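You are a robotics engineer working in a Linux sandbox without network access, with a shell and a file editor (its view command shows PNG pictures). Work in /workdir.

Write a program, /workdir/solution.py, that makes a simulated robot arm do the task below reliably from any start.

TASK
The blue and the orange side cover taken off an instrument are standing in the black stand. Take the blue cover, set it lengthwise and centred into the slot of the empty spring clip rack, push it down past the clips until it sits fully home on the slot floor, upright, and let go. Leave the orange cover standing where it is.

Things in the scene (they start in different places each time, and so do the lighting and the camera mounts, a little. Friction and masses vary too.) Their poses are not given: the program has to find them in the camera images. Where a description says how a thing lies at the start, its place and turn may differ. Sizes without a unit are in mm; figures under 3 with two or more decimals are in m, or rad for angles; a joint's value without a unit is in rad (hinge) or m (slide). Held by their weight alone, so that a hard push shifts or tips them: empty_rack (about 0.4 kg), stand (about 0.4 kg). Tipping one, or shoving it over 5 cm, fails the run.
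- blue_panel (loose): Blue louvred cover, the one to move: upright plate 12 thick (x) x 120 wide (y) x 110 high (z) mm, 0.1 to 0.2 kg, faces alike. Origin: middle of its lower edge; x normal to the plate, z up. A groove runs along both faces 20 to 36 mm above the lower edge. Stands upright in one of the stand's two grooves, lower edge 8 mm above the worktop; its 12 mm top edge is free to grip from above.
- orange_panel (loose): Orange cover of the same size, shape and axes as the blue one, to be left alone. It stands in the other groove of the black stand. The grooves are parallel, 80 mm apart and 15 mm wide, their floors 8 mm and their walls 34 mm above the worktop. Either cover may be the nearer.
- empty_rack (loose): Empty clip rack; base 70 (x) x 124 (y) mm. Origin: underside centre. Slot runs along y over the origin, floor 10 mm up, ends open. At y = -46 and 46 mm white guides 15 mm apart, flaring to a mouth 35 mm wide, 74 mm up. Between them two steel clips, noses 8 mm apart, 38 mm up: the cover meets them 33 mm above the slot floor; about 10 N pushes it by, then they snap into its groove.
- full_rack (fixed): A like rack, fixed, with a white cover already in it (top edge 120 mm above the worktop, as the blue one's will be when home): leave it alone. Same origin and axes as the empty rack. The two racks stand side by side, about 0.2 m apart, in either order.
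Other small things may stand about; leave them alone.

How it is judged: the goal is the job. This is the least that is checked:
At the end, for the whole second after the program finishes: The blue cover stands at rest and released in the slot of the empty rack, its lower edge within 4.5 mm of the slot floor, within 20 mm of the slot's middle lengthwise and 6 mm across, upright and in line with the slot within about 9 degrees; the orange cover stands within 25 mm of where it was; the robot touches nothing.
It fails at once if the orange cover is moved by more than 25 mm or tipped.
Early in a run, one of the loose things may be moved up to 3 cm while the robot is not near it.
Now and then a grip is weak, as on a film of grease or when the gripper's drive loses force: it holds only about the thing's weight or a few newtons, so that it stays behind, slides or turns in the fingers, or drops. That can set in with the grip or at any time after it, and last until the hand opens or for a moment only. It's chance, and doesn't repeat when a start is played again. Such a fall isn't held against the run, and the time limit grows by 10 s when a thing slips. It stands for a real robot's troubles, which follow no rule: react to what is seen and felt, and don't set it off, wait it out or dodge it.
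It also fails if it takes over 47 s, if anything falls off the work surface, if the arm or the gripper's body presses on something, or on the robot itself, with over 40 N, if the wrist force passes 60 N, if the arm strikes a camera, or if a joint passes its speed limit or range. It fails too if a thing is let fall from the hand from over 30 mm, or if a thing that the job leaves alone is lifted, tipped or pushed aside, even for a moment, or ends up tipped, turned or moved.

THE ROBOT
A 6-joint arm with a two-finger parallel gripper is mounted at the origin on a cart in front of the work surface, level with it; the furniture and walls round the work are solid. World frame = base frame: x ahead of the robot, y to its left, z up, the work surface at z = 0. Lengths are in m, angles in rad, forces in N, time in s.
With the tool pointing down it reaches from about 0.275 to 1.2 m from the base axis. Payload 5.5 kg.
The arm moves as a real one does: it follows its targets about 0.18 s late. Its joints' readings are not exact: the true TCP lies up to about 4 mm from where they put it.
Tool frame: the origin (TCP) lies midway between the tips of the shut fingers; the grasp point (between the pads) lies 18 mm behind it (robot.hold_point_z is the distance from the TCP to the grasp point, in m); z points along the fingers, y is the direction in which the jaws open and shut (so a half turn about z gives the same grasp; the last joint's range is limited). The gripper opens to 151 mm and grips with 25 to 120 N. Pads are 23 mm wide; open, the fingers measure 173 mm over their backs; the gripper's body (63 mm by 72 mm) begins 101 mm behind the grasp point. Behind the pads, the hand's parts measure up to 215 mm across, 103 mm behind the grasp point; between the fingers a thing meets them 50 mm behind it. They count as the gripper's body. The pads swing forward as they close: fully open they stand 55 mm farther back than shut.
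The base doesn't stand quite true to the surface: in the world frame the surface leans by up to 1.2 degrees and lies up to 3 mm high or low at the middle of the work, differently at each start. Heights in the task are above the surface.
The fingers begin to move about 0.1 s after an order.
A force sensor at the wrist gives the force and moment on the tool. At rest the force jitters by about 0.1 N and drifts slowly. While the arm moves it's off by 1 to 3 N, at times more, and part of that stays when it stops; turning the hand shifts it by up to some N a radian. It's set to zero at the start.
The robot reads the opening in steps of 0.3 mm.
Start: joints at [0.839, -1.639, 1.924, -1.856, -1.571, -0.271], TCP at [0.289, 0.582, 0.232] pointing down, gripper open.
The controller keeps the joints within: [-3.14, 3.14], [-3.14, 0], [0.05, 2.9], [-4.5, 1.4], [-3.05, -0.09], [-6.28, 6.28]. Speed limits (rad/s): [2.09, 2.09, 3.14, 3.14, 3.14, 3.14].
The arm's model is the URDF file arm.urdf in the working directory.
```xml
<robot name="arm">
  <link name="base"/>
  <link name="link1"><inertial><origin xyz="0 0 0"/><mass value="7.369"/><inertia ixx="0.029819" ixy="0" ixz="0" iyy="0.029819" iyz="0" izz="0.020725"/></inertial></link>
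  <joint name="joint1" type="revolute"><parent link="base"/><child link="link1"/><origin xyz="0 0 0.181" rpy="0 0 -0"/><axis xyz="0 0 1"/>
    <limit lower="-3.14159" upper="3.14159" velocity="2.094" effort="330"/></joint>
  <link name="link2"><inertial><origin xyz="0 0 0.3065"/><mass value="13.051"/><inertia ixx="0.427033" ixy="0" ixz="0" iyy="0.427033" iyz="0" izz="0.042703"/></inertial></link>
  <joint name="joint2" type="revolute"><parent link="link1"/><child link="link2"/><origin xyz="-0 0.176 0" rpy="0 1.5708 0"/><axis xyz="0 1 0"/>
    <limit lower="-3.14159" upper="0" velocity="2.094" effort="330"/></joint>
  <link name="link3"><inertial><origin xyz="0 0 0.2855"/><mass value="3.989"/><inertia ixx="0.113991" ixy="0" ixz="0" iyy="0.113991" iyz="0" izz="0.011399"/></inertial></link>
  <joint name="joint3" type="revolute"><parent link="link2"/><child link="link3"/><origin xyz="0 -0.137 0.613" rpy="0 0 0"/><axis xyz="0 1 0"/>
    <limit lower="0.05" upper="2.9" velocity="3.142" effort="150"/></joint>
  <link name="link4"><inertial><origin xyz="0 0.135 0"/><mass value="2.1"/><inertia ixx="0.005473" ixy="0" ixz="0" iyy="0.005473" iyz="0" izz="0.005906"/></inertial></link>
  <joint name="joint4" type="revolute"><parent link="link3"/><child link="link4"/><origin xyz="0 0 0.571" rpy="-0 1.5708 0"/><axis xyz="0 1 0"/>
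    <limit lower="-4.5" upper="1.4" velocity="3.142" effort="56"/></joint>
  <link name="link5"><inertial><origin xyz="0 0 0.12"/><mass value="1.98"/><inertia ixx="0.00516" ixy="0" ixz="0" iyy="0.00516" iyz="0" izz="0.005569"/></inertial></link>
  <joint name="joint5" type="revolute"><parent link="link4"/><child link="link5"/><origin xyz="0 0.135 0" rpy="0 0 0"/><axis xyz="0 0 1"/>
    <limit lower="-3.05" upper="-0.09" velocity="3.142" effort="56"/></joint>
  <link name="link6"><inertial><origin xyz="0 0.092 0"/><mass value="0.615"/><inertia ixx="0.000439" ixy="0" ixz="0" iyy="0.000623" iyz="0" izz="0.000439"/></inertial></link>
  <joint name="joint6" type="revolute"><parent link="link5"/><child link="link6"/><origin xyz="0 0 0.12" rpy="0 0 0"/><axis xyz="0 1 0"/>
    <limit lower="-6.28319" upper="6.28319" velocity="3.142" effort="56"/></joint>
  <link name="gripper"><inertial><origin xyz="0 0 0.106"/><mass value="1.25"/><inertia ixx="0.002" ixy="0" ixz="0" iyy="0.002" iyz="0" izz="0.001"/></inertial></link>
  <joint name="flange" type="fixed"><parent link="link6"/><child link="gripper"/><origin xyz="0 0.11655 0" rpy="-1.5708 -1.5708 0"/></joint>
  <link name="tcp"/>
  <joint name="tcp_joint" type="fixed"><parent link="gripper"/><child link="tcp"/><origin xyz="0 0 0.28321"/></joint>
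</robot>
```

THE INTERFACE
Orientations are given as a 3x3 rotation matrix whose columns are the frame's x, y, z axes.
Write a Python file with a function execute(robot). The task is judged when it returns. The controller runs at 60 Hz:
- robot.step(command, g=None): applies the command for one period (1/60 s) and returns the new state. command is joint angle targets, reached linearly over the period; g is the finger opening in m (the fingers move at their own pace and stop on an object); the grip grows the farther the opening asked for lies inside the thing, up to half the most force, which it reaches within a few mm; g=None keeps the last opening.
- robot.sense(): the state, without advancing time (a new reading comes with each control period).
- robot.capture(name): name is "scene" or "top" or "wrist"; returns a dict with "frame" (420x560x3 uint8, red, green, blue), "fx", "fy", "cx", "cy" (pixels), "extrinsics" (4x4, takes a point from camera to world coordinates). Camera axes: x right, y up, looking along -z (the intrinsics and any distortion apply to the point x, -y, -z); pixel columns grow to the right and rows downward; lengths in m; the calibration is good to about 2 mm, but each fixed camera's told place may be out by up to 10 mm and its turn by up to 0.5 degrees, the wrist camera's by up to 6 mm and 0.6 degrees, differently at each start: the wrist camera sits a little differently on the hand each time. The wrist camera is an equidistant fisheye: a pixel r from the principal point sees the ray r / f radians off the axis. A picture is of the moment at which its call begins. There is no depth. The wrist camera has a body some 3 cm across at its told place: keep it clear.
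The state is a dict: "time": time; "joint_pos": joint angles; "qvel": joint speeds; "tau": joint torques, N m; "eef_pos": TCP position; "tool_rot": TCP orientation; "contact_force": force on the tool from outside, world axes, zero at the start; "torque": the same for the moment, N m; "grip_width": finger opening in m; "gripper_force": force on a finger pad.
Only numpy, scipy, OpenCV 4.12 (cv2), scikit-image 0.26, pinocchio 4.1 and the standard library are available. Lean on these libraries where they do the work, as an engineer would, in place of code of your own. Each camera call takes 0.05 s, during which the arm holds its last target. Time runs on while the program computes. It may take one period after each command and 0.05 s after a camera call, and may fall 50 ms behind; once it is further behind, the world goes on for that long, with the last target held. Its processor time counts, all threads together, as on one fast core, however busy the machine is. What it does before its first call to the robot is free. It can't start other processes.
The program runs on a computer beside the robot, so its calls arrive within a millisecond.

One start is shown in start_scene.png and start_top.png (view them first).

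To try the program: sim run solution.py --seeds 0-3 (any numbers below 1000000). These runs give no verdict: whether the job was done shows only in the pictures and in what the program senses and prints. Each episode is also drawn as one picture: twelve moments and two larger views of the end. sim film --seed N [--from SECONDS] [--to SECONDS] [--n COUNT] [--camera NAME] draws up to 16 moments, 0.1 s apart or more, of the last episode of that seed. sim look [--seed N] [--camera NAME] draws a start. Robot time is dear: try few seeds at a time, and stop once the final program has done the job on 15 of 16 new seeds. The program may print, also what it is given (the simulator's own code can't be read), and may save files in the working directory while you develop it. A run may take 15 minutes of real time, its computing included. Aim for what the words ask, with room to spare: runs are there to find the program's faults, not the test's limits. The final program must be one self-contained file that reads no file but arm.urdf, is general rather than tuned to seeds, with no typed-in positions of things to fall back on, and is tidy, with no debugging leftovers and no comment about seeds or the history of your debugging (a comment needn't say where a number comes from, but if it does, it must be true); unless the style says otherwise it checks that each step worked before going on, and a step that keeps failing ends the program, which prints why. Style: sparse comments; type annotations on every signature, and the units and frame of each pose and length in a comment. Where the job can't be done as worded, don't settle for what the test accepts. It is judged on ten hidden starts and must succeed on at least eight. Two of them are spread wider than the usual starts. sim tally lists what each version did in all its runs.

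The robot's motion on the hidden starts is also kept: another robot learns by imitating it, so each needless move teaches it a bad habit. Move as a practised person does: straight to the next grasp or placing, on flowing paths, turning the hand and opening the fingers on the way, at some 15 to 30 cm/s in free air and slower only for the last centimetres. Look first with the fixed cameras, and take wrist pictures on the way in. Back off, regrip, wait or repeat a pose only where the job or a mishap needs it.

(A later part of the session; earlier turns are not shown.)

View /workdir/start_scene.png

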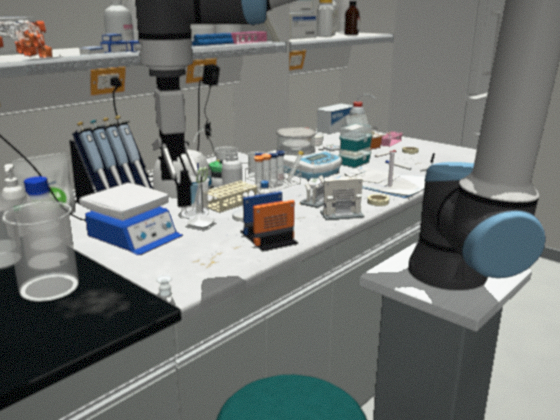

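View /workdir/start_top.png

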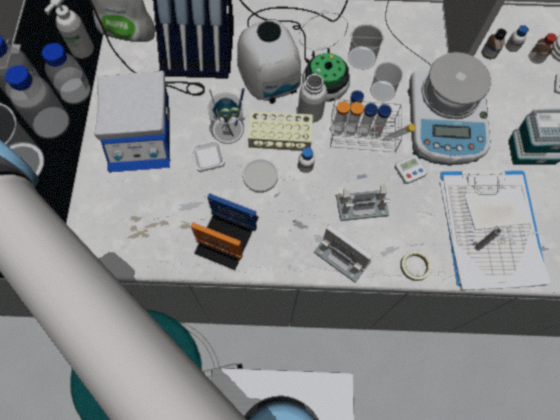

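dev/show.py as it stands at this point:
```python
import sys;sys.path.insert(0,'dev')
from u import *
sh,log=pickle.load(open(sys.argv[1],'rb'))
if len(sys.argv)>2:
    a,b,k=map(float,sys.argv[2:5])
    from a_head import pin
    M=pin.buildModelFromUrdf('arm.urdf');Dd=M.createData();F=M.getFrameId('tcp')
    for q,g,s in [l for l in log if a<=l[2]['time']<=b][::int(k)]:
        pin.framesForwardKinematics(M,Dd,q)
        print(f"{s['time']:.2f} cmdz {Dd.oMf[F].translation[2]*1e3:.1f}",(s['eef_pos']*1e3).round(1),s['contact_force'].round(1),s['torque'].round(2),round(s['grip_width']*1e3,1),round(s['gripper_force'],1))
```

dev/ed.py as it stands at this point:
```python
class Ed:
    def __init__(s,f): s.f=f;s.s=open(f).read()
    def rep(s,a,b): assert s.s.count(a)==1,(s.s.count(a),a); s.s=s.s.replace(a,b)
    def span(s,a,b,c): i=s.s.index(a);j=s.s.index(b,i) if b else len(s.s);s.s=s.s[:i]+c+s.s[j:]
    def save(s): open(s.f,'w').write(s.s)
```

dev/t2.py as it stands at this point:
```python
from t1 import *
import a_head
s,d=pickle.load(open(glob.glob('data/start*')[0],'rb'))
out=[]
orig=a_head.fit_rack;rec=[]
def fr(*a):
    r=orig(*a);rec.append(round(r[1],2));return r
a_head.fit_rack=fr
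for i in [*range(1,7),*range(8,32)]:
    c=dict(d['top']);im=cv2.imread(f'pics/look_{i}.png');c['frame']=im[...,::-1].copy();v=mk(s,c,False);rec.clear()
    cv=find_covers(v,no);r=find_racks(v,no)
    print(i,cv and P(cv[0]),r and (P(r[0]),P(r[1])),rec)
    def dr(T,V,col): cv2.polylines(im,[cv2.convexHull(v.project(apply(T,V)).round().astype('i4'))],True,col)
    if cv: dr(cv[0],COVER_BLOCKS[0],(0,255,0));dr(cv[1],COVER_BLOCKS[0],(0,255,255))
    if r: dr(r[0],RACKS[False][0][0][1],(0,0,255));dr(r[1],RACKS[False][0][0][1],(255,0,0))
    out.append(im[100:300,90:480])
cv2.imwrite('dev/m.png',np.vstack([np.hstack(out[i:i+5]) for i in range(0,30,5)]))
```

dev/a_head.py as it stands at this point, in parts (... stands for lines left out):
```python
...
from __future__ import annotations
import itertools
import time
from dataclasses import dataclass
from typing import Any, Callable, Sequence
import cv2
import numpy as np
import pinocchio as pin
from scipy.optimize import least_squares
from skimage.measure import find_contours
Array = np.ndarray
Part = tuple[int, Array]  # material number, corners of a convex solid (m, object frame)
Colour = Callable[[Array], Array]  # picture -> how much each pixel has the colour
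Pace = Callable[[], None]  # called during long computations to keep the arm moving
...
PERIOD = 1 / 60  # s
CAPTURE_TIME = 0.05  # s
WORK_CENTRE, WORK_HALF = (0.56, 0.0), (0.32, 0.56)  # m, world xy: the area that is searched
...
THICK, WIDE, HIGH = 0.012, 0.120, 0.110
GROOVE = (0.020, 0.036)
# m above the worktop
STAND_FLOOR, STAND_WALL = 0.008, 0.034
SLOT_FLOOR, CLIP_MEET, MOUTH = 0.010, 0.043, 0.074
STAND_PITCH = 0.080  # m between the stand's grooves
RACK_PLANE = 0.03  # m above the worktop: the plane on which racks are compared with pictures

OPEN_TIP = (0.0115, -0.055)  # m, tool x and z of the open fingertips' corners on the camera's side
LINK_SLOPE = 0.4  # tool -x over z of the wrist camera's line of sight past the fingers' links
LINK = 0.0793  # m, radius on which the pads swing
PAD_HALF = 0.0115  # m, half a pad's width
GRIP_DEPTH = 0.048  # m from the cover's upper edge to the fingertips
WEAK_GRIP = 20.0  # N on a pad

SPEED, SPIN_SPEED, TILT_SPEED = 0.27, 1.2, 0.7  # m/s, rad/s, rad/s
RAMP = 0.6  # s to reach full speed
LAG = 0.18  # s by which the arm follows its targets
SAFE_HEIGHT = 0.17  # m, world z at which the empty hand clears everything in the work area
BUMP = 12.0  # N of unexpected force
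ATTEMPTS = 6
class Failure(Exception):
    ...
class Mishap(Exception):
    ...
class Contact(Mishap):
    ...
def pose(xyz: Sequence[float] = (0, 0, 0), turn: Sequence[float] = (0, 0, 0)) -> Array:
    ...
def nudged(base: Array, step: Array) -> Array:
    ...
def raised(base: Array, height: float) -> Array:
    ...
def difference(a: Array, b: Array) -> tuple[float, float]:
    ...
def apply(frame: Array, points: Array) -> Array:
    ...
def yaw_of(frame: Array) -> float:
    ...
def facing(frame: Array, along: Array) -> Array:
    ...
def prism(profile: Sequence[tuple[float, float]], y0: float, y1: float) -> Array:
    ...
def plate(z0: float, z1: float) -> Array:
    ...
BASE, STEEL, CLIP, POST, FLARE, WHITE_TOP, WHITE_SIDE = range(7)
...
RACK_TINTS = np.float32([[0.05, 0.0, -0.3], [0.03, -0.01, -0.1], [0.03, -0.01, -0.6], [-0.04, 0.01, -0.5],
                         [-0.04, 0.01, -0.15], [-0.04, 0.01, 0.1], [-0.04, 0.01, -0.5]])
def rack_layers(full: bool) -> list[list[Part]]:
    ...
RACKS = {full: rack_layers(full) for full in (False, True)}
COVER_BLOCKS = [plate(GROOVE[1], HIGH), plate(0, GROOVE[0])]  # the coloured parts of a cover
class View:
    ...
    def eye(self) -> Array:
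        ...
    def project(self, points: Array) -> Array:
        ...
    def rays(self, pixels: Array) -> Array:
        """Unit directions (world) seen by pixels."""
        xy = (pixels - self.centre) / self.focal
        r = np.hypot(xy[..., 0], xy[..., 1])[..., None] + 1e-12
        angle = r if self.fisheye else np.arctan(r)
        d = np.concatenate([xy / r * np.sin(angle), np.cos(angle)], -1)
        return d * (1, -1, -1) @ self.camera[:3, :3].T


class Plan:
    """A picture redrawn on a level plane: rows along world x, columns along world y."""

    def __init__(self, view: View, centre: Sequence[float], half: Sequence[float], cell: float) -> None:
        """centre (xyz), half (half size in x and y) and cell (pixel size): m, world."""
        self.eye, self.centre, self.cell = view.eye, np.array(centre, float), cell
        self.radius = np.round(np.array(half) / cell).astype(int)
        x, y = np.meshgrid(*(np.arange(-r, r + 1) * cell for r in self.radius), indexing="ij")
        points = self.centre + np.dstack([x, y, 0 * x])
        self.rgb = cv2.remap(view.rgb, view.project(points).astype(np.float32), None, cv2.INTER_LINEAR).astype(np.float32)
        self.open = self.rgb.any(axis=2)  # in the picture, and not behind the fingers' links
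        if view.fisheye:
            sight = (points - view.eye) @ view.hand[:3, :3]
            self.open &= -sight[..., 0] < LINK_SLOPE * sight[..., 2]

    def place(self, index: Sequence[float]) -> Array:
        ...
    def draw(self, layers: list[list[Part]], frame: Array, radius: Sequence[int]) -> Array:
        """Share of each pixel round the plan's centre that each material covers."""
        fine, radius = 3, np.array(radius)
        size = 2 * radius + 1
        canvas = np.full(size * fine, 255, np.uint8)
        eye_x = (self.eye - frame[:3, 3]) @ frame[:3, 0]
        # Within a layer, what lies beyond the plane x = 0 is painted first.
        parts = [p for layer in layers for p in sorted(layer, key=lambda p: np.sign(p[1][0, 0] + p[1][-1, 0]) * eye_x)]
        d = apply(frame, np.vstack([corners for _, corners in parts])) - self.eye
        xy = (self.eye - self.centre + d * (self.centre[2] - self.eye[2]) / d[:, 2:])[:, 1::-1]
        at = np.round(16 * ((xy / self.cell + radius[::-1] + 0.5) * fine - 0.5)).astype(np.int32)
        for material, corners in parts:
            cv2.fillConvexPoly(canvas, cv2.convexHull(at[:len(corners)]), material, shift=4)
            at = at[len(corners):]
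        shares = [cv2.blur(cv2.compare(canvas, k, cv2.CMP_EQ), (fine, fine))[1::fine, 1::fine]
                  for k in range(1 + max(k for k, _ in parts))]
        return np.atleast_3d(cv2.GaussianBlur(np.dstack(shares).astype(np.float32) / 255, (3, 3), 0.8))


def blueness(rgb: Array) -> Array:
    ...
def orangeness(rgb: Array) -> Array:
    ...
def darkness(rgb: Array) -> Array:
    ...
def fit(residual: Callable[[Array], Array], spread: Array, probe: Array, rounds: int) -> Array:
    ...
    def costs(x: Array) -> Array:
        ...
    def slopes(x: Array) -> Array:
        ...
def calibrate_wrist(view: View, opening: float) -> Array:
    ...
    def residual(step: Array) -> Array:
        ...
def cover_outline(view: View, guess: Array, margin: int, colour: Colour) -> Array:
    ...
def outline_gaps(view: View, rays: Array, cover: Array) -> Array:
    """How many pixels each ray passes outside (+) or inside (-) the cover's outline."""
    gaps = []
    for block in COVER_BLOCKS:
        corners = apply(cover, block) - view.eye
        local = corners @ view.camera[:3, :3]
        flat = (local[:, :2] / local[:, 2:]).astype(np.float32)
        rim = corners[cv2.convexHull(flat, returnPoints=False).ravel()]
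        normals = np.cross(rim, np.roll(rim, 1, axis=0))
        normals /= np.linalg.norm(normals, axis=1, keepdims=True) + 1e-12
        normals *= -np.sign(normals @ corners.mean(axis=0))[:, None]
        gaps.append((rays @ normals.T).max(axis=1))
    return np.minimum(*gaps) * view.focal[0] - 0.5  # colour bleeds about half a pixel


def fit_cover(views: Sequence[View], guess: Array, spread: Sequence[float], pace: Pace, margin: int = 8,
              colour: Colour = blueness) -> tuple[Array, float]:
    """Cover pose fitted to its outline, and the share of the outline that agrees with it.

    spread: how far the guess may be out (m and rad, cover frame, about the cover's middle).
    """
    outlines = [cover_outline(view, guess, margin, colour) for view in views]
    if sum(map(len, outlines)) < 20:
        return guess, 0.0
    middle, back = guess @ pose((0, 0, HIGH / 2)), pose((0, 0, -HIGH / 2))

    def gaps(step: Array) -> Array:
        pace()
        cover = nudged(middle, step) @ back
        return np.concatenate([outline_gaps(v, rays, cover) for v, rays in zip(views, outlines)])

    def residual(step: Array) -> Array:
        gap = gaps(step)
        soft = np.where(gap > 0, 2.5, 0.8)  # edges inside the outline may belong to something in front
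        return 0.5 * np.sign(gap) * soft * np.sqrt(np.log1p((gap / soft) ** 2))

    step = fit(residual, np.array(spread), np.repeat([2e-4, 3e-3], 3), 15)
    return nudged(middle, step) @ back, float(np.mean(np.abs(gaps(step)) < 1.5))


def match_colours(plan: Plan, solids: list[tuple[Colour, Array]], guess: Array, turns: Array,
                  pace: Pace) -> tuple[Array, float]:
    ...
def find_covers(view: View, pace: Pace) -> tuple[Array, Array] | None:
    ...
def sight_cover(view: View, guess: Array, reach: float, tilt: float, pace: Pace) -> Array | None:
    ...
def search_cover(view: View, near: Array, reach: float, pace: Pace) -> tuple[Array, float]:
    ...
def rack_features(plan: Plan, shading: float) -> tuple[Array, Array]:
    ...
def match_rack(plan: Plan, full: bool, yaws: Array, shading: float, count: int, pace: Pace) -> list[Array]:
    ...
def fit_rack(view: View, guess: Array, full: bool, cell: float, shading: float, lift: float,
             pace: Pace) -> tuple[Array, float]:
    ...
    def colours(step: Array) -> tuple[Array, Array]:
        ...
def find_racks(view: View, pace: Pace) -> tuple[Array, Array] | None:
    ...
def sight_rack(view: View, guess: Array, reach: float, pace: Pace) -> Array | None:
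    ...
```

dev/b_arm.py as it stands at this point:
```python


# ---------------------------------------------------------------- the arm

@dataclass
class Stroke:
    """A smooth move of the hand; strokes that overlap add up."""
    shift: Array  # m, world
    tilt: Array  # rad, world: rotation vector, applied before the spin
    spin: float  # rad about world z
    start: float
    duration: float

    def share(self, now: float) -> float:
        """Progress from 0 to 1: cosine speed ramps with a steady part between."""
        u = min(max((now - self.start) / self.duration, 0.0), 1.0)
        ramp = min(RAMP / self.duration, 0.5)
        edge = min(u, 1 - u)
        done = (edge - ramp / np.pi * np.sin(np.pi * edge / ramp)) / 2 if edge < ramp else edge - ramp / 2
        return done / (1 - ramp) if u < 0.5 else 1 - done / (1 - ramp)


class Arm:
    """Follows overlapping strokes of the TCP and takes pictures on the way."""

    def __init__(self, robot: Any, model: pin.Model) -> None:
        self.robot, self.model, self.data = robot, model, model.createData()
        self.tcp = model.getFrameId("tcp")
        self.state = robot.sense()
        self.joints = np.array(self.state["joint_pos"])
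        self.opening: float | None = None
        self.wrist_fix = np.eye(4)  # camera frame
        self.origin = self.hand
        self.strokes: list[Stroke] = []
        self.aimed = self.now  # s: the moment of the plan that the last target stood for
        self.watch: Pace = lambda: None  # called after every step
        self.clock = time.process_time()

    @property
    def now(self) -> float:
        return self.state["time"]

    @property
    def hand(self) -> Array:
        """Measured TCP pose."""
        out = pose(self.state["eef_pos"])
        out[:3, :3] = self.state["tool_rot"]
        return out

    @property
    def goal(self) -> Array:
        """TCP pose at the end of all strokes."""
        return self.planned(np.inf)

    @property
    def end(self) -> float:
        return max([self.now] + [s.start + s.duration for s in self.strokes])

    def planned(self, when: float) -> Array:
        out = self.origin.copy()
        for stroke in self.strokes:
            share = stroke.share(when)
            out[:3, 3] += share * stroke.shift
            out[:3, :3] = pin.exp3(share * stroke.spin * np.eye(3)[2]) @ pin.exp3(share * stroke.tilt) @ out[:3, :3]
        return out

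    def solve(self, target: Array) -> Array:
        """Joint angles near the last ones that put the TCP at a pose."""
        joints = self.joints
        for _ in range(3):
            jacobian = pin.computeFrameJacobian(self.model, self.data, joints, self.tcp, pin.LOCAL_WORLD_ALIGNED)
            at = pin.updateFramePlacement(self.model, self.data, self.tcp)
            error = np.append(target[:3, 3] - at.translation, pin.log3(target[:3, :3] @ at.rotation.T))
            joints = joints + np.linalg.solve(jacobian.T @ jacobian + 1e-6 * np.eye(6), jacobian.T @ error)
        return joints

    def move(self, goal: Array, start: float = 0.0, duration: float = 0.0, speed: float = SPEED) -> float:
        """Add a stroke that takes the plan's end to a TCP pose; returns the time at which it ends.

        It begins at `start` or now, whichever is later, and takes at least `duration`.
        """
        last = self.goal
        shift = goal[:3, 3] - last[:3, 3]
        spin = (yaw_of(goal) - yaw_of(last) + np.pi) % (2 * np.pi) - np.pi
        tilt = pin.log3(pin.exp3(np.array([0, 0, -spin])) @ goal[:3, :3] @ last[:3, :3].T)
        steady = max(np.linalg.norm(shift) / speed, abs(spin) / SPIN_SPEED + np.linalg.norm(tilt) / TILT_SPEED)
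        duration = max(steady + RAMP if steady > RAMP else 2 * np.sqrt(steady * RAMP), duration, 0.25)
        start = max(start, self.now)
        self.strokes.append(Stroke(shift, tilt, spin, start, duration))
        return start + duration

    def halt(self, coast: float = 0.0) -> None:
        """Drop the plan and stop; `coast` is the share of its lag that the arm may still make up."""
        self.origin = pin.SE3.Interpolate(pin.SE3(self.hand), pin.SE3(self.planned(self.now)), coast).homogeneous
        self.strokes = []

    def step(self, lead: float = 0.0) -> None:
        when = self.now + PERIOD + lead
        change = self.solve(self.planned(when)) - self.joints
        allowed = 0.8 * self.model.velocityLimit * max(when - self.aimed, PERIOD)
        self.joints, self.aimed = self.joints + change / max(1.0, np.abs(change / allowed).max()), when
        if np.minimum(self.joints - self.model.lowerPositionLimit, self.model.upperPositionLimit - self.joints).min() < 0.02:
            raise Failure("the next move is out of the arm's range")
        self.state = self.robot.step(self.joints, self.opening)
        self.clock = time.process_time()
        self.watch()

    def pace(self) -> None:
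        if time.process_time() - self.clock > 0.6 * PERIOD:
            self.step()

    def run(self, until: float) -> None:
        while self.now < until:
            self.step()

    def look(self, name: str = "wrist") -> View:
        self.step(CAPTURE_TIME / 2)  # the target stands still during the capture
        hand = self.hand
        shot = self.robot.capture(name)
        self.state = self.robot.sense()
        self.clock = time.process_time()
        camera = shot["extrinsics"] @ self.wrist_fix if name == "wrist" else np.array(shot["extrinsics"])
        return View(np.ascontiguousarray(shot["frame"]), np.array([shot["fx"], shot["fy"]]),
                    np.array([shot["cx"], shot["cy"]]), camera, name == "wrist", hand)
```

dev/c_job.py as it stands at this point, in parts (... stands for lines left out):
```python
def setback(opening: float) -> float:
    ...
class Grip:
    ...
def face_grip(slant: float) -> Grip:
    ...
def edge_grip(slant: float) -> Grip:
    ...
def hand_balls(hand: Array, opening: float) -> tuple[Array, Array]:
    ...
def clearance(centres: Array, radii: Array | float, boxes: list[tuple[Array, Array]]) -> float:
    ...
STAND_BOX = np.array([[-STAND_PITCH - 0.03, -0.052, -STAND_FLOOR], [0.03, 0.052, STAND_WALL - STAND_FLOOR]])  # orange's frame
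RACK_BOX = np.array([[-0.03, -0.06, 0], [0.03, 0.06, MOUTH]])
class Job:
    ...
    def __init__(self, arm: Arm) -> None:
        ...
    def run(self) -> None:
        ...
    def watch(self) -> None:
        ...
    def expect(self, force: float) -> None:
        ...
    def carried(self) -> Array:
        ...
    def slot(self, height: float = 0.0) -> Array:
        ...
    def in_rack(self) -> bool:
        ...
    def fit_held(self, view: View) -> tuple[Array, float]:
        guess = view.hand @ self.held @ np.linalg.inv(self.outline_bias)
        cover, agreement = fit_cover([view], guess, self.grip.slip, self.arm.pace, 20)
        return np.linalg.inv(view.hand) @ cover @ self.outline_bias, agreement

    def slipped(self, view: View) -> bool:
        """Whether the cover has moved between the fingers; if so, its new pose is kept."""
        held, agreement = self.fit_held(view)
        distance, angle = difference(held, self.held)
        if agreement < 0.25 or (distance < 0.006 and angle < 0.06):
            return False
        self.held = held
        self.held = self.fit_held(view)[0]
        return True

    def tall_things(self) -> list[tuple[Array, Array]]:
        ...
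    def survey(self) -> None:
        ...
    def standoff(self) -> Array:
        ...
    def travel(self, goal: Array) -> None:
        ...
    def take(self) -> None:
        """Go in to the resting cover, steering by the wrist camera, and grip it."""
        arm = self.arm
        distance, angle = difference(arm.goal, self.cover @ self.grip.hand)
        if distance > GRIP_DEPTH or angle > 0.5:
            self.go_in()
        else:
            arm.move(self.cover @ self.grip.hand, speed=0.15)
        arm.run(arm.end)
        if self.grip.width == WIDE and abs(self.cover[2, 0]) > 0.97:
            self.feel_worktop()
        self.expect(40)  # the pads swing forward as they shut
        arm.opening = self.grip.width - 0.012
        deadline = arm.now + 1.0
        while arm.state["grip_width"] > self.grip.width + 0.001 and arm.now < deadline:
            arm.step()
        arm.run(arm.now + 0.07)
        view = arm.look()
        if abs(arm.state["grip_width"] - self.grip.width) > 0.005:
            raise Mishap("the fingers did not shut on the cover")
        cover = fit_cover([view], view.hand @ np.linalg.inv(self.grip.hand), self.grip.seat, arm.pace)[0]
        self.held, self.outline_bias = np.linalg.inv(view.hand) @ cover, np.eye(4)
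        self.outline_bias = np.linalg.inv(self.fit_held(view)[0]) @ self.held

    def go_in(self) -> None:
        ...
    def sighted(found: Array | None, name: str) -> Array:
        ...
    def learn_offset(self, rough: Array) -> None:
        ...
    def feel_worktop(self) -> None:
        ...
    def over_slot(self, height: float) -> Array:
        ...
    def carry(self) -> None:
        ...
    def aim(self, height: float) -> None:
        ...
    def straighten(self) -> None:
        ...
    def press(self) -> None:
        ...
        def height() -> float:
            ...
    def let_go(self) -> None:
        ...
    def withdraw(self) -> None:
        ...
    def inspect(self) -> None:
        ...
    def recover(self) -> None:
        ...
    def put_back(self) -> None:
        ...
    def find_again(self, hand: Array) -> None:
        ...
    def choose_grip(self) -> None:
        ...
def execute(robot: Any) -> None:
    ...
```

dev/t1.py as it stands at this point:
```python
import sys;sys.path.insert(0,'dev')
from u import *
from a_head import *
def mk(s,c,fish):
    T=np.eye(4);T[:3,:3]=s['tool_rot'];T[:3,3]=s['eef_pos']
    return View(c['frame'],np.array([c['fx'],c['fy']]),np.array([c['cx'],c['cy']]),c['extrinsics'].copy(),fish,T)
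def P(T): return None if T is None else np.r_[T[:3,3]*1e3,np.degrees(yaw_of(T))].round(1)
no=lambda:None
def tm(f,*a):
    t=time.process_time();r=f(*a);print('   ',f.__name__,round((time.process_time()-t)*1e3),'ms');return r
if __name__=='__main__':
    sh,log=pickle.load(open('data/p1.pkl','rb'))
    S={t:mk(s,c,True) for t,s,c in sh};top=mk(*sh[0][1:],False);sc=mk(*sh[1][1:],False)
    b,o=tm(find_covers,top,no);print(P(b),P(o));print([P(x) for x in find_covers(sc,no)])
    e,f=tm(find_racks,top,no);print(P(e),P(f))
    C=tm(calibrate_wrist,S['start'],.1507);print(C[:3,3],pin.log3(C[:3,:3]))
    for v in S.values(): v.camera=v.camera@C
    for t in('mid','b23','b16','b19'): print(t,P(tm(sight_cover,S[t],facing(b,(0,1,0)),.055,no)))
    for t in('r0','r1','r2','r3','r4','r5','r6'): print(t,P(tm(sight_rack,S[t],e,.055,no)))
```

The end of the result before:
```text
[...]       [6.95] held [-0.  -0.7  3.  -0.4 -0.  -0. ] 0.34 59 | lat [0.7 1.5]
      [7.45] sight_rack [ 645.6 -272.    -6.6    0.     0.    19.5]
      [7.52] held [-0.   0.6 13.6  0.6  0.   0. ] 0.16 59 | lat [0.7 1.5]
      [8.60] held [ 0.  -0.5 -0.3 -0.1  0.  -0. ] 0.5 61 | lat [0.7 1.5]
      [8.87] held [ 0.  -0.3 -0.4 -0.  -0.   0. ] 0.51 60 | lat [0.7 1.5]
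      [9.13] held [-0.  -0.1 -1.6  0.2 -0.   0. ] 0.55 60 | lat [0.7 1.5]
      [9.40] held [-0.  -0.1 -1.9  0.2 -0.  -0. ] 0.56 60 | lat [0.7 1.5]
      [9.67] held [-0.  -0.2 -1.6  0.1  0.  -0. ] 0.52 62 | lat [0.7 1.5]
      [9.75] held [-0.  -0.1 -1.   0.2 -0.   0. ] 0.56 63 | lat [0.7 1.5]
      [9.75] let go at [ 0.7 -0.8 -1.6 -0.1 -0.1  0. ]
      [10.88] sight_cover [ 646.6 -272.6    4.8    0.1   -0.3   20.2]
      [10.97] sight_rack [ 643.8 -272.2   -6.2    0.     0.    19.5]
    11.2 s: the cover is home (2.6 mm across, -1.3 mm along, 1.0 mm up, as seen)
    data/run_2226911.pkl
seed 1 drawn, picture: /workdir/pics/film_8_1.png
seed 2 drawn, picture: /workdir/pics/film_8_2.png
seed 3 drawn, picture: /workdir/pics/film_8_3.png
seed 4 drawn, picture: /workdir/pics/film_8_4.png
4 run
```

```bash
cd /workdir; cat > dev/t5.py <<'E'
from t1 import *
out=[]
for f,k in(('2226911',10),('2226911',11),('2226846',9),('2226986',11),('2226877',2),('2226877',3)):
    sh,log=pickle.load(open(f'data/run_{f}.pkl','rb'));n,s,c=sh[k];im=c['frame'][110:340,230:400]
    b=blueness(im);out.append(np.vstack([np.clip(im[...,::-1]*1.5,0,255),np.dstack([np.clip(b*128,0,255)]*2+[(b>.5)*120])]))
cv2.imwrite('dev/m.png',cv2.resize(np.hstack(out).astype('u1'),None,fx=2,fy=2,interpolation=cv2.INTER_NEAREST))
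E
python3 dev/t5.py;  python3 dev/show.py data/run_2226846.pkl 2.9 3.6 2
```

View /workdir/dev/m.png

```text
2.90 cmdz 63.8 [509.1 388.4  70.9] [ 0.5  2.4 -0.9] [-0.01  0.02 -0.02] 36.0 0.0
2.93 cmdz 63.8 [509.1 388.3  69. ] [ 0.5  2.1 -0.4] [ 0.02  0.02 -0.03] 36.0 0.0
2.97 cmdz 63.8 [509.1 388.4  67.5] [ 0.5  2.2 -0.5] [ 0.    0.01 -0.02] 36.0 0.0
3.00 cmdz 63.8 [509.2 388.4  66.4] [ 0.5  2.  -0.5] [ 0.    0.01 -0.03] 36.0 0.0
3.03 cmdz 63.8 [509.2 388.4  65.6] [ 1.3  2.3 -0.2] [ 0.03  0.   -0.04] 36.0 0.0
3.07 cmdz 63.8 [509.2 388.4  65. ] [ 0.8  2.2 -0.1] [ 0.03  0.   -0.02] 34.4 0.0
3.10 cmdz 63.8 [509.2 388.4  64.6] [ 0.8  2.3 -0.1] [ 0.02 -0.01 -0.02] 29.8 0.0
3.13 cmdz 63.8 [509.2 388.4  64.4] [0.8 2.3 0.2] [ 0.01  0.01 -0.04] 24.3 0.0
3.17 cmdz 63.8 [509.3 388.4  64.3] [ 0.9  2.3 -0. ] [ 0.01 -0.01 -0.05] 19.1 0.0
3.20 cmdz 63.8 [509.3 388.5  64.1] [ 1.3  2.4 -0.1] [ 0.12 -0.19 -0.03] 13.7 0.7
3.23 cmdz 63.8 [509.6 388.6  64.3] [2.  4.4 7.1] [ 0.18  0.36 -0.05] 9.8 60.7
3.27 cmdz 63.8 [509.8 388.7  64.5] [0.3 2.4 6.2] [-0.09  0.47 -0.1 ] 9.8 60.8
3.30 cmdz 63.8 [509.8 388.7  64.5] [-0.4  1.9  8.2] [-0.12  0.61 -0.08] 9.8 61.3
3.38 cmdz 63.8 [509.9 388.7  64.5] [-0.4  2.1  8.6] [-0.13  0.67 -0.07] 9.8 61.4
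3.42 cmdz 63.8 [509.8 388.7  64.5] [-0.4  2.3  8.8] [-0.15  0.69 -0.1 ] 9.8 61.4
3.45 cmdz 63.9 [509.8 388.7  64.5] [-0.6  2.3  8.8] [-0.16  0.69 -0.08] 9.8 61.4
3.48 cmdz 64.2 [509.9 388.7  64.5] [-0.5  2.2  8.8] [-0.15  0.7  -0.09] 9.8 61.4
3.52 cmdz 64.9 [509.8 388.7  64.5] [-0.4  2.2  8.2] [-0.11  0.62 -0.1 ] 9.8 61.4
3.55 cmdz 66.0 [509.8 388.7  64.5] [0.3 2.5 6.1] [-0.05  0.41 -0.09] 9.8 61.0
3.58 cmdz 67.7 [509.8 388.7  64.6] [0.7 2.4 2.2] [-0.01  0.11 -0.08] 9.8 60.4
```

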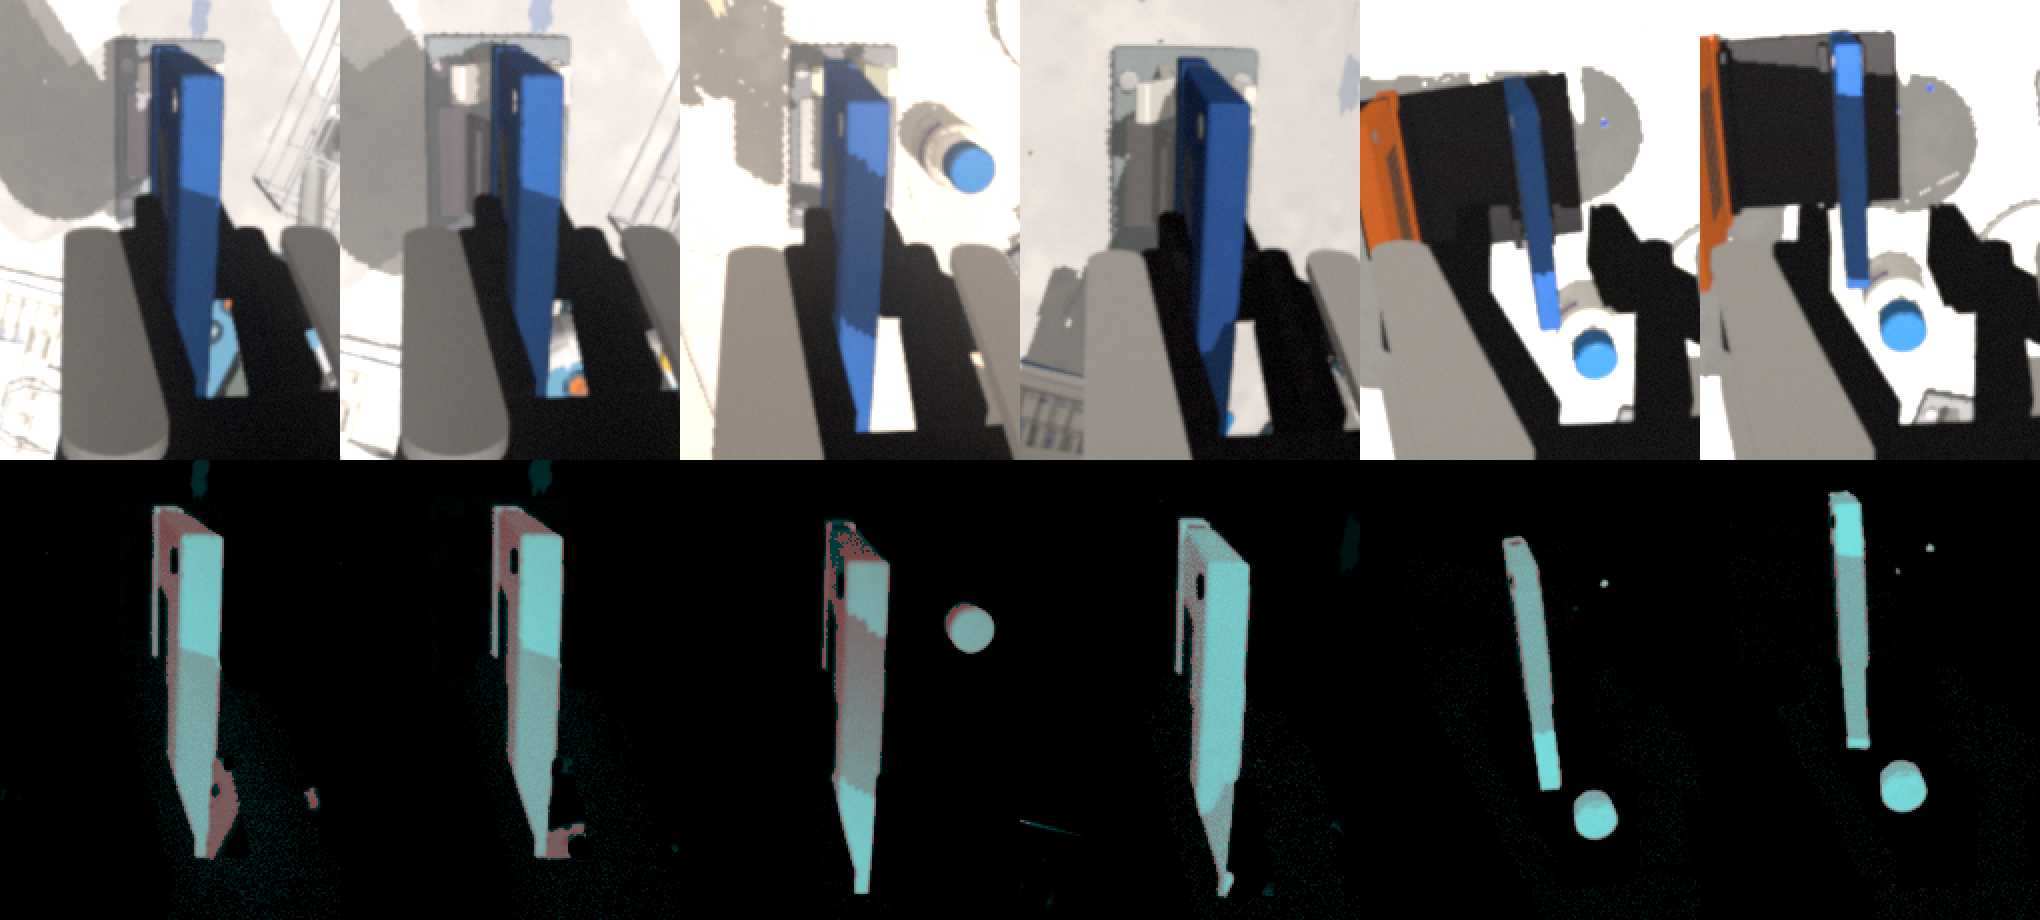

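```bash
cd /workdir; python3 - <<'E'
import sys;sys.path.insert(0,'dev')
from ed import Ed
e=Ed('dev/a_head.py')
e.rep("(0.0115, -0.055)","(0.0105, -0.0575)")
e.rep(" - 0.5  # colour bleeds about half a pixel","")
e.rep("np.where(gap > 0, 2.5, 0.8)","np.where(gap > 0, 1.5, 0.8)")
e.rep('''            cv2.fillConvexPoly(canvas, cv2.convexHull(at[:len(corners)]), material, shift=4)
''','''            hull = cv2.convexHull(at[:len(corners)])
            hull -= 7 * np.sign(2 * hull - hull.min(axis=0) - hull.max(axis=0))  # the fill includes its border
            cv2.fillConvexPoly(canvas, hull, material, shift=4)
''')
e.rep('''        self.open = self.rgb.any(axis=2)  # in the picture, and not behind the fingers' links
        if view.fisheye:
            sight = (points - view.eye) @ view.hand[:3, :3]
            self.open &= -sight[..., 0] < LINK_SLOPE * sight[..., 2]
''','''        self.open = self.rgb.any(axis=2) & view.clear_of_hand(points - view.eye)
''')
e.rep('''@ self.camera[:3, :3].T
''','''@ self.camera[:3, :3].T

    def clear_of_hand(self, rays: Array) -> Array:
        """Which directions (world) pass on the camera's side of the fingers' links."""
        local = rays @ self.hand[:3, :3]
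        return (-local[..., 0] < LINK_SLOPE * local[..., 2]) | (not self.fisheye)
''')
e.rep('''              colour: Colour = blueness) -> tuple''','''              colour: Colour = blueness, held: bool = False) -> tuple''')
e.rep('''    if sum(map(len, outlines)) < 20:''','''    if held:
        outlines = [rays[view.clear_of_hand(rays)] for view, rays in zip(views, outlines)]
    if sum(map(len, outlines)) < 20:''')
e.rep('''        camera = ''' if 0 else '''class Plan:''','''def balanced(rgb: Array) -> Array:
    """The picture with its bright parts, which are mostly grey, made neutral."""
    sample = rgb[::8, ::8].reshape(-1, 3)
    grey = np.median(sample[sample[:, 1] >= np.median(sample[:, 1])], axis=0) + 1
    return cv2.transform(np.ascontiguousarray(rgb), np.diag(grey.min() / grey))


class Plan:''')
e.save()
e=Ed('dev/b_arm.py');e.rep('np.ascontiguousarray(shot["frame"])','balanced(shot["frame"])');e.save()
e=Ed('dev/c_job.py')
e.rep("self.grip.slip, self.arm.pace, 20)","self.grip.slip, self.arm.pace, 20, held=True)")
e.rep("self.grip.seat, arm.pace)[0]","self.grip.seat, arm.pace, held=True)[0]")
e.rep("agreement < 0.25 or","agreement < 0.4 or")
e.save()
E
sed -i "s/View(c\['frame'\]/View(balanced(c['frame'])/" dev/t1.py
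cat > dev/t6.py <<'E'
from t1 import *
G=np.array([[0, 1, 0, 0], [1, 0, 0, 0], [0, 0, -1, .062], [0, 0, 0, 1.]])
def D(T): return np.r_[T[:3,3]*1e3,np.degrees(pin.log3(T[:3,:3]))].round(1)
for f in sys.argv[1:]:
    sh,log=pickle.load(open(f'data/run_{f}.pkl','rb'));V=[mk(s,c,n=='wrist') for n,s,c in sh]
    C=calibrate_wrist(V[1],.1507);print(f,D(C));rack=find_racks(V[0],no)[0];c=facing(find_covers(V[0],no)[0],np.array([0,1,0]))
    for v in V[1:]: v.camera=v.camera@C
    for v in V[2:4]: c=sight_cover(v,c,.055,.01,no);print(D(c))
    v=V[4];c=fit_cover([v],c,(0.003, 0.004, 0.001, 0.01, 0, 0.005),no,held=True)[0];H=np.linalg.inv(v.hand)@c
    for v in V[4:-1]:
        c2,a=fit_cover([v],v.hand@H,(0,.01,.02,.2,0,0),no,20,held=True);r=sight_rack(v,rack,.055,no) if np.linalg.norm(v.hand[:2,3]-rack[:2,3])<.06 else None
        print('  ',D(np.linalg.inv(v.hand@H)@c2)[1:4],round(a,2),r is not None and P(r),round((v.hand@H)[2,3]*1e3-10,1))
E
export OMP_NUM_THREADS=1 OPENBLAS_NUM_THREADS=1; python3 dev/t6.py 2226846 2226986 2226877 2226911; python3 dev/t2.py | cut -c1-190
```

```text
2226846 [ 3.   1.1 -5.3  0.  -0.   0.4]
[509.3 384.4   2.8  -0.3   1.2  31.4]
[509.6 383.5   0.2  -0.3   1.4  31.6]
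   [ 0.2 -1.8  0.3] 0.64 False -10.4
   [ 0.5 -3.   0.7] 0.63 False 10.5
   [ 0.3 -5.1  0.6] 0.45 False 118.7
   [-1.5 -6.   0.1] 0.37 False 128.8
   [-1.  -3.8  0. ] 0.4 [492.9  48.5  -6.  -13.8] 128.6
   [-0.2 -3.1  0.5] 0.39 [492.6  48.2  -3.2 -14. ] 125.0
   [-0.1 -3.7  0.7] 0.39 [492.7  48.2  -7.6 -14.3] 21.4
   [-0.1 -4.   0.7] 0.39 [492.5  48.4  -7.7 -14.5] 7.6
   [-0.1 -4.6  0.7] 0.47 [492.6  48.3  -8.5 -14.3] -2.6
   [-0.7 -4.5  0.2] 0.5 [492.7  48.3  -8.6 -14.3] -8.0
   [-1.2 -2.4 -0.3] 0.58 [492.4  48.1  -9.6 -14.2] -8.6
2226986 [-0.8  2.5  1.   0.1  0.1  0.3]
[553.4 200.6   6.1   0.2   0.6 -18.7]
[552.6 200.9   4.9   0.3   0.6 -18.7]
   [0.1 0.4 0.1] 0.65 False -4.6
   [ 0.3 -0.   0.2] 0.64 False 14.0
   [ 1.3 -4.   1.5] 0.61 False 122.0
   [-0.1 -2.6  0.7] 0.6 False 133.0
   [ 0.3 -2.8  0.9] 0.55 False 133.0
   [ 0.3 -2.8  0.8] 0.57 [ 573.  -264.3   -7.1   19.3] 133.0
   [ 0.2 -3.   0.8] 0.59 [ 573.2 -263.5   -9.1   19.2] 129.8
   [ 0.6 -1.8  1.1] 0.62 [ 572.7 -263.7   -6.7   19.4] 23.7
   [ 0.5 -1.2  1. ] 0.59 [ 572.3 -264.    -6.6   19.1] 10.2
   [ 0.4 -2.3  0.9] 0.47 [ 572.1 -263.9   -6.    18.9] 0.5
   [ 0.6 -3.   1. ] 0.55 [ 572.6 -264.    -7.2   19.4] -5.3
   [ 1.2 -2.8  1.4] 0.56 [ 572.4 -263.7   -7.1   19.5] -9.0
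2226877 [ 0.4 -0.8 -2.7 -0.   0.   0.1]
[511.1 180.8   5.3  -0.   -0.3   9.4]
[511.5 180.1   3.6  -0.1  -0.4   9.4]
   [0.1 0.3 0. ] 0.63 False -6.0
   [0.1 0.4 0.1] 0.63 False 6.9
   [ 0.6 -2.4  0.8] 0.62 False 97.4
   [-0.  -1.4  0.1] 0.63 [621.3 -77.4  -0.8  -8.1] 103.6
   [ 0.2 -1.4  0.5] 0.64 [621.8 -77.6  -3.   -8.1] 102.2
   [ 0.5 -1.5  0.6] 0.63 [621.9 -77.4  -3.   -7.9] 28.3
   [ 0.3 -1.8  0.5] 0.6 [621.4 -77.1  -2.   -8.3] 13.9
   [ 0.2 -1.7  0.3] 0.47 [621.6 -77.   -1.2  -8.1] 4.4
   [-0.  -2.5  0.2] 0.59 [621.6 -77.1  -2.6  -7.5] -0.8
   [ 0.6 -1.1  0.6] 0.66 [621.3 -77.2  -3.1  -7.7] -3.1
2226911 [ 0.3 -3.1  3.7 -0.1 -0.1 -0.2]
[552.8 175.    5.   -0.    0.6 -14.8]
[551.7 175.3   3.2  -0.1   1.1 -14.9]
   [-0.2  0.7 -0.3] 0.62 False -6.3
   [-0.2  0.4 -0.3] 0.62 False 14.9
   [ 0.3 -2.7  0.4] 0.61 False 123.7
   [-0.4 -1.7  0. ] 0.59 False 132.0
   [-0.4 -1.7  0.1] 0.58 False 132.1
   [-0.4 -1.3 -0. ] 0.61 [ 645.9 -273.5   -2.2   19.4] 132.1
   [-0.2 -2.3  0.2] 0.58 [ 645.6 -272.6   -0.4   19.5] 130.4
   [ 0.  -1.7  0.4] 0.59 [ 644.2 -272.3   -1.7   20.3] 28.2
   [ 0.  -1.3  0.3] 0.6 [ 643.7 -272.4    0.6   19.6] 15.2
   [ 0.  -1.7  0.2] 0.58 [ 643.7 -272.3    0.    19.7] 7.2
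   [-0.1 -2.2  0.2] 0.55 [ 643.8 -272.4   -1.    19.6] 2.0
   [-0.1 -1.8  0.1] 0.53 [ 644.3 -272.4   -2.7   20. ] -2.6
   [-0.1 -1.1  0.1] 0.54 [ 644.2 -272.3   -3.2   20. ] -3.4
1 [482.7 202.4   8.  175.1] (array([ 441.5, -171.3,    0. ,   14.1]), array([544.7, -32.6,   0. ,  -3.9])) [0.86, 0.55, 0.0, 0.0, 0.88, 0.0, 0.0, 0.0]
2 [ 532.6  415.     8.  -147.3] (array([507.2,  80.4,   0. , -12.5]), array([694.2, -82.2,   0. ,  25.4])) [0.89, 0.62, 0.0, 0.0, 0.86, 0.0, 0.0, 0.0]
3 [579.5 213.5   8.  159.3] (array([ 590.5, -260.9,    0. ,   20. ]), array([610.2, -27.1,   0. ,  -8.1])) [0.79, 0.51, 0.0, 0.0, 0.83, 0.0, 0.0, 0.66]
4 [ 539.6  187.7    8.  -175.7] (array([623.6, -64.4,   0. ,  -9.5]), array([ 614.7, -233.5,    0. ,  -14.8])) [0.9, 0.0, 0.0, 0.0, 0.88, 0.0, 0.63, 0.0]
5 [546.3 199.4   8.  165.7] (array([ 637.8, -240.9,    0. ,   21.1]), array([574.8, -67.7,   0. ,  13. ])) [0.82, 0.55, 0.35, 0.0, 0.89, 0.0, 0.0, 0.52]
6 [444.6 210.4   8.   -8.2] (array([550.4, -50.3,   0. ,  -2.1]), array([717.4,  44.6,   0. ,   0.6])) [0.69, 0.0, 0.0, 0.13, 0.31, 0.0, 0.53, 0.0]
8 [517.5 381.4   8.  -12.7] (array([ 537.4, -108.3,    0. ,  -21. ]), array([561.5, 134.4,   0. ,   2.7])) [0.86, 0.6, 0.0, 0.0, 0.9, 0.0, 0.0, 0.59]
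9 [535.1 263.2   8.  149.1] (array([ 671.5, -250.2,    0. ,   24.9]), array([457.1, -19.8,   0. , -30.8])) [0.84, 0.61, 0.0, 0.0, 0.9, 0.0, 0.46, 0.0]
10 [410.2 307.6   8.   21.2] (array([ 644.4, -157.9,    0. ,   -6.4]), array([559.1,  34.5,   0. ,  26.9])) [0.84, 0.28, 0.13, 0.53, 0.86, 0.61, 0.26, 0.0]
11 [500.3 145.1   8.   -9.4] (array([ 639.1, -141. ,    0. ,  -10.6]), array([ 479.7, -108.8,    0. ,  -29.4])) [0.81, 0.67, 0.2, 0.0, 0.91, 0.0, 0.3, 0.62]
12 [531.  143.1   8.  147.3] (array([ 659.4, -189.8,    0. ,   -9.8]), array([455.9, -86.6,   0. , -27.4])) [0.91, 0.58, 0.0, 0.0, 0.91, 0.0, 0.63, 0.0]
13 [423.2 195.6   8.  -20.1] (array([ 403.6, -278.7,    0. ,    5.4]), array([518. , -76. ,   0. ,  16.8])) [0.79, 0.47, 0.28, 0.0, 0.84, 0.0, 0.0, 0.0]
14 [577.2 188.3   8.  171.7] (array([ 440.5, -156. ,    0. ,   -2.7]), array([ 662.1, -104.7,    0. ,   12.8])) [0.83, 0.5, 0.0, 0.0, 0.84, 0.0, 0.0, 0.0]
15 [530.2 193.1   8.  178.6] (array([ 553.7, -284.3,    0. ,   -1.3]), array([522.1, -94.9,   0. ,  -1.2])) [0.9, 0.6, 0.0, 0.0, 0.91, 0.25, 0.64, 0.0]
16 [462.  304.4   8.   30. ] (array([521.8,  -0.8,   0. , -10.3]), array([654.6, -99.9,   0. ,  14.8])) [0.89, 0.52, 0.0, 0.0, 0.78, 0.0, 0.65, 0.0]
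17 [503.8 405.8   8.  -30.1] (array([ 607.6, -252.7,    0. ,   -6.2]), array([491.3,  95.6,   0. , -17.3])) [0.82, 0.63, 0.0, 0.0, 0.92, 0.36, 0.0, 0.59]
18 [541.  141.4   8.  168.1] (array([ 636. , -112.4,    0. ,    5.1]), array([ 495.2, -111.5,    0. ,   14.8])) [0.78, 0.62, 0.39, 0.0, 0.89, 0.36, 0.57, 0.0]
19 [440.3 263.9   8.   -0.3] (array([ 652.4, -177.8,    0. ,    3.8]), array([532. ,  10.7,   0. ,  -8.6])) [0.86, 0.0, 0.0, 0.0, 0.89, 0.63, 0.29, 0.68]
20 [467.  256.1   8.  -28.4] (array([ 598.9, -208.3,    0. ,    7.7]), array([507.2, -42.9,   0. , -27.1])) [0.81, 0.63, 0.0, 0.0, 0.88, 0.0, 0.0, 0.0]
21 [458.3 360.9   8.  -17.1] (array([455.7,  91.2,   0. ,  -2.4]), array([ 574.7, -132. ,    0. ,  -14.6])) [0.85, 0.51, 0.0, 0.0, 0.87, 0.0, 0.0, 0.0]
22 [407.3 210.4   8.    9.4] (array([ 588.1, -191.2,    0. ,   16.5]), array([506.9, -40.7,   0. ,   8.1])) [0.66, 0.4, 0.3, 0.0, 0.75, 0.0, 0.38, 0.0]
23 [465.7 298.9   8.  -30.3] (array([519.8,  48. ,   0. , -12.2]), array([ 400.5, -165.9,    0. ,  -14.5])) [0.83, 0.0, 0.0, 0.0, 0.86, 0.32, 0.65, 0.0]
24 [484.  230.    8.    1.8] (array([438.9, -77.1,   0. ,  -4.6]), array([ 532.4, -206.8,    0. ,   -8.2])) [0.8, 0.55, 0.27, 0.18, 0.83, 0.3, 0.0, 0.0]
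25 [522.1 197.6   8.  156.4] (array([ 622.9, -187.2,    0. ,    2.5]), array([498. , -60.7,   0. , -26.6])) [0.82, 0.53, 0.0, 0.0, 0.88, 0.0, 0.6, 0.0]
26 [ 528.2  183.2    8.  -172. ] (array([ 591.2, -243.5,    0. ,  -20.9]), array([569.2, -76.6,   0. ,  14.8])) [0.8, 0.0, 0.65, 0.0, 0.88, 0.0, 0.36, 0.33]
27 [ 526.9  122.     8.  -176. ] (array([ 481.3, -159.4,    0. ,    4.6]), array([615.3, -81. ,   0. ,   5.1])) [0.66, 0.53, 0.0, 0.0, 0.75, 0.66, 0.0, 0.0]
28 [437.9 328.6   8.   21.9] (array([521.4,   6.3,   0. ,   0.2]), array([623.9, -74.2,   0. ,   3.6])) [0.91, 0.51, 0.0, 0.0, 0.88, 0.0, 0.0, 0.64]
29 [573.8 210.4   8.  166.9] (array([ 632.6, -222.7,    0. ,    9.8]), array([533.5, -17.6,   0. ,   3.4])) [0.79, 0.63, 0.0, 0.0, 0.86, 0.0, 0.56, 0.33]
30 [499.6 415.5   8.  174.7] (array([477.2, 110. ,   0. , -10. ]), array([570.9, -51.4,   0. ,   1.2])) [0.82, 0.59, 0.0, 0.0, 0.89, 0.0, 0.67, 0.0]
31 [523.2 363.7   8.  166.5] (array([ 537.8, -297.9,    0. ,   13. ]), array([540. ,  90.2,   0. ,  15.4])) [0.9, 0.66, 0.0, 0.0, 0.9, 0.0, 0.0, 0.66]
```

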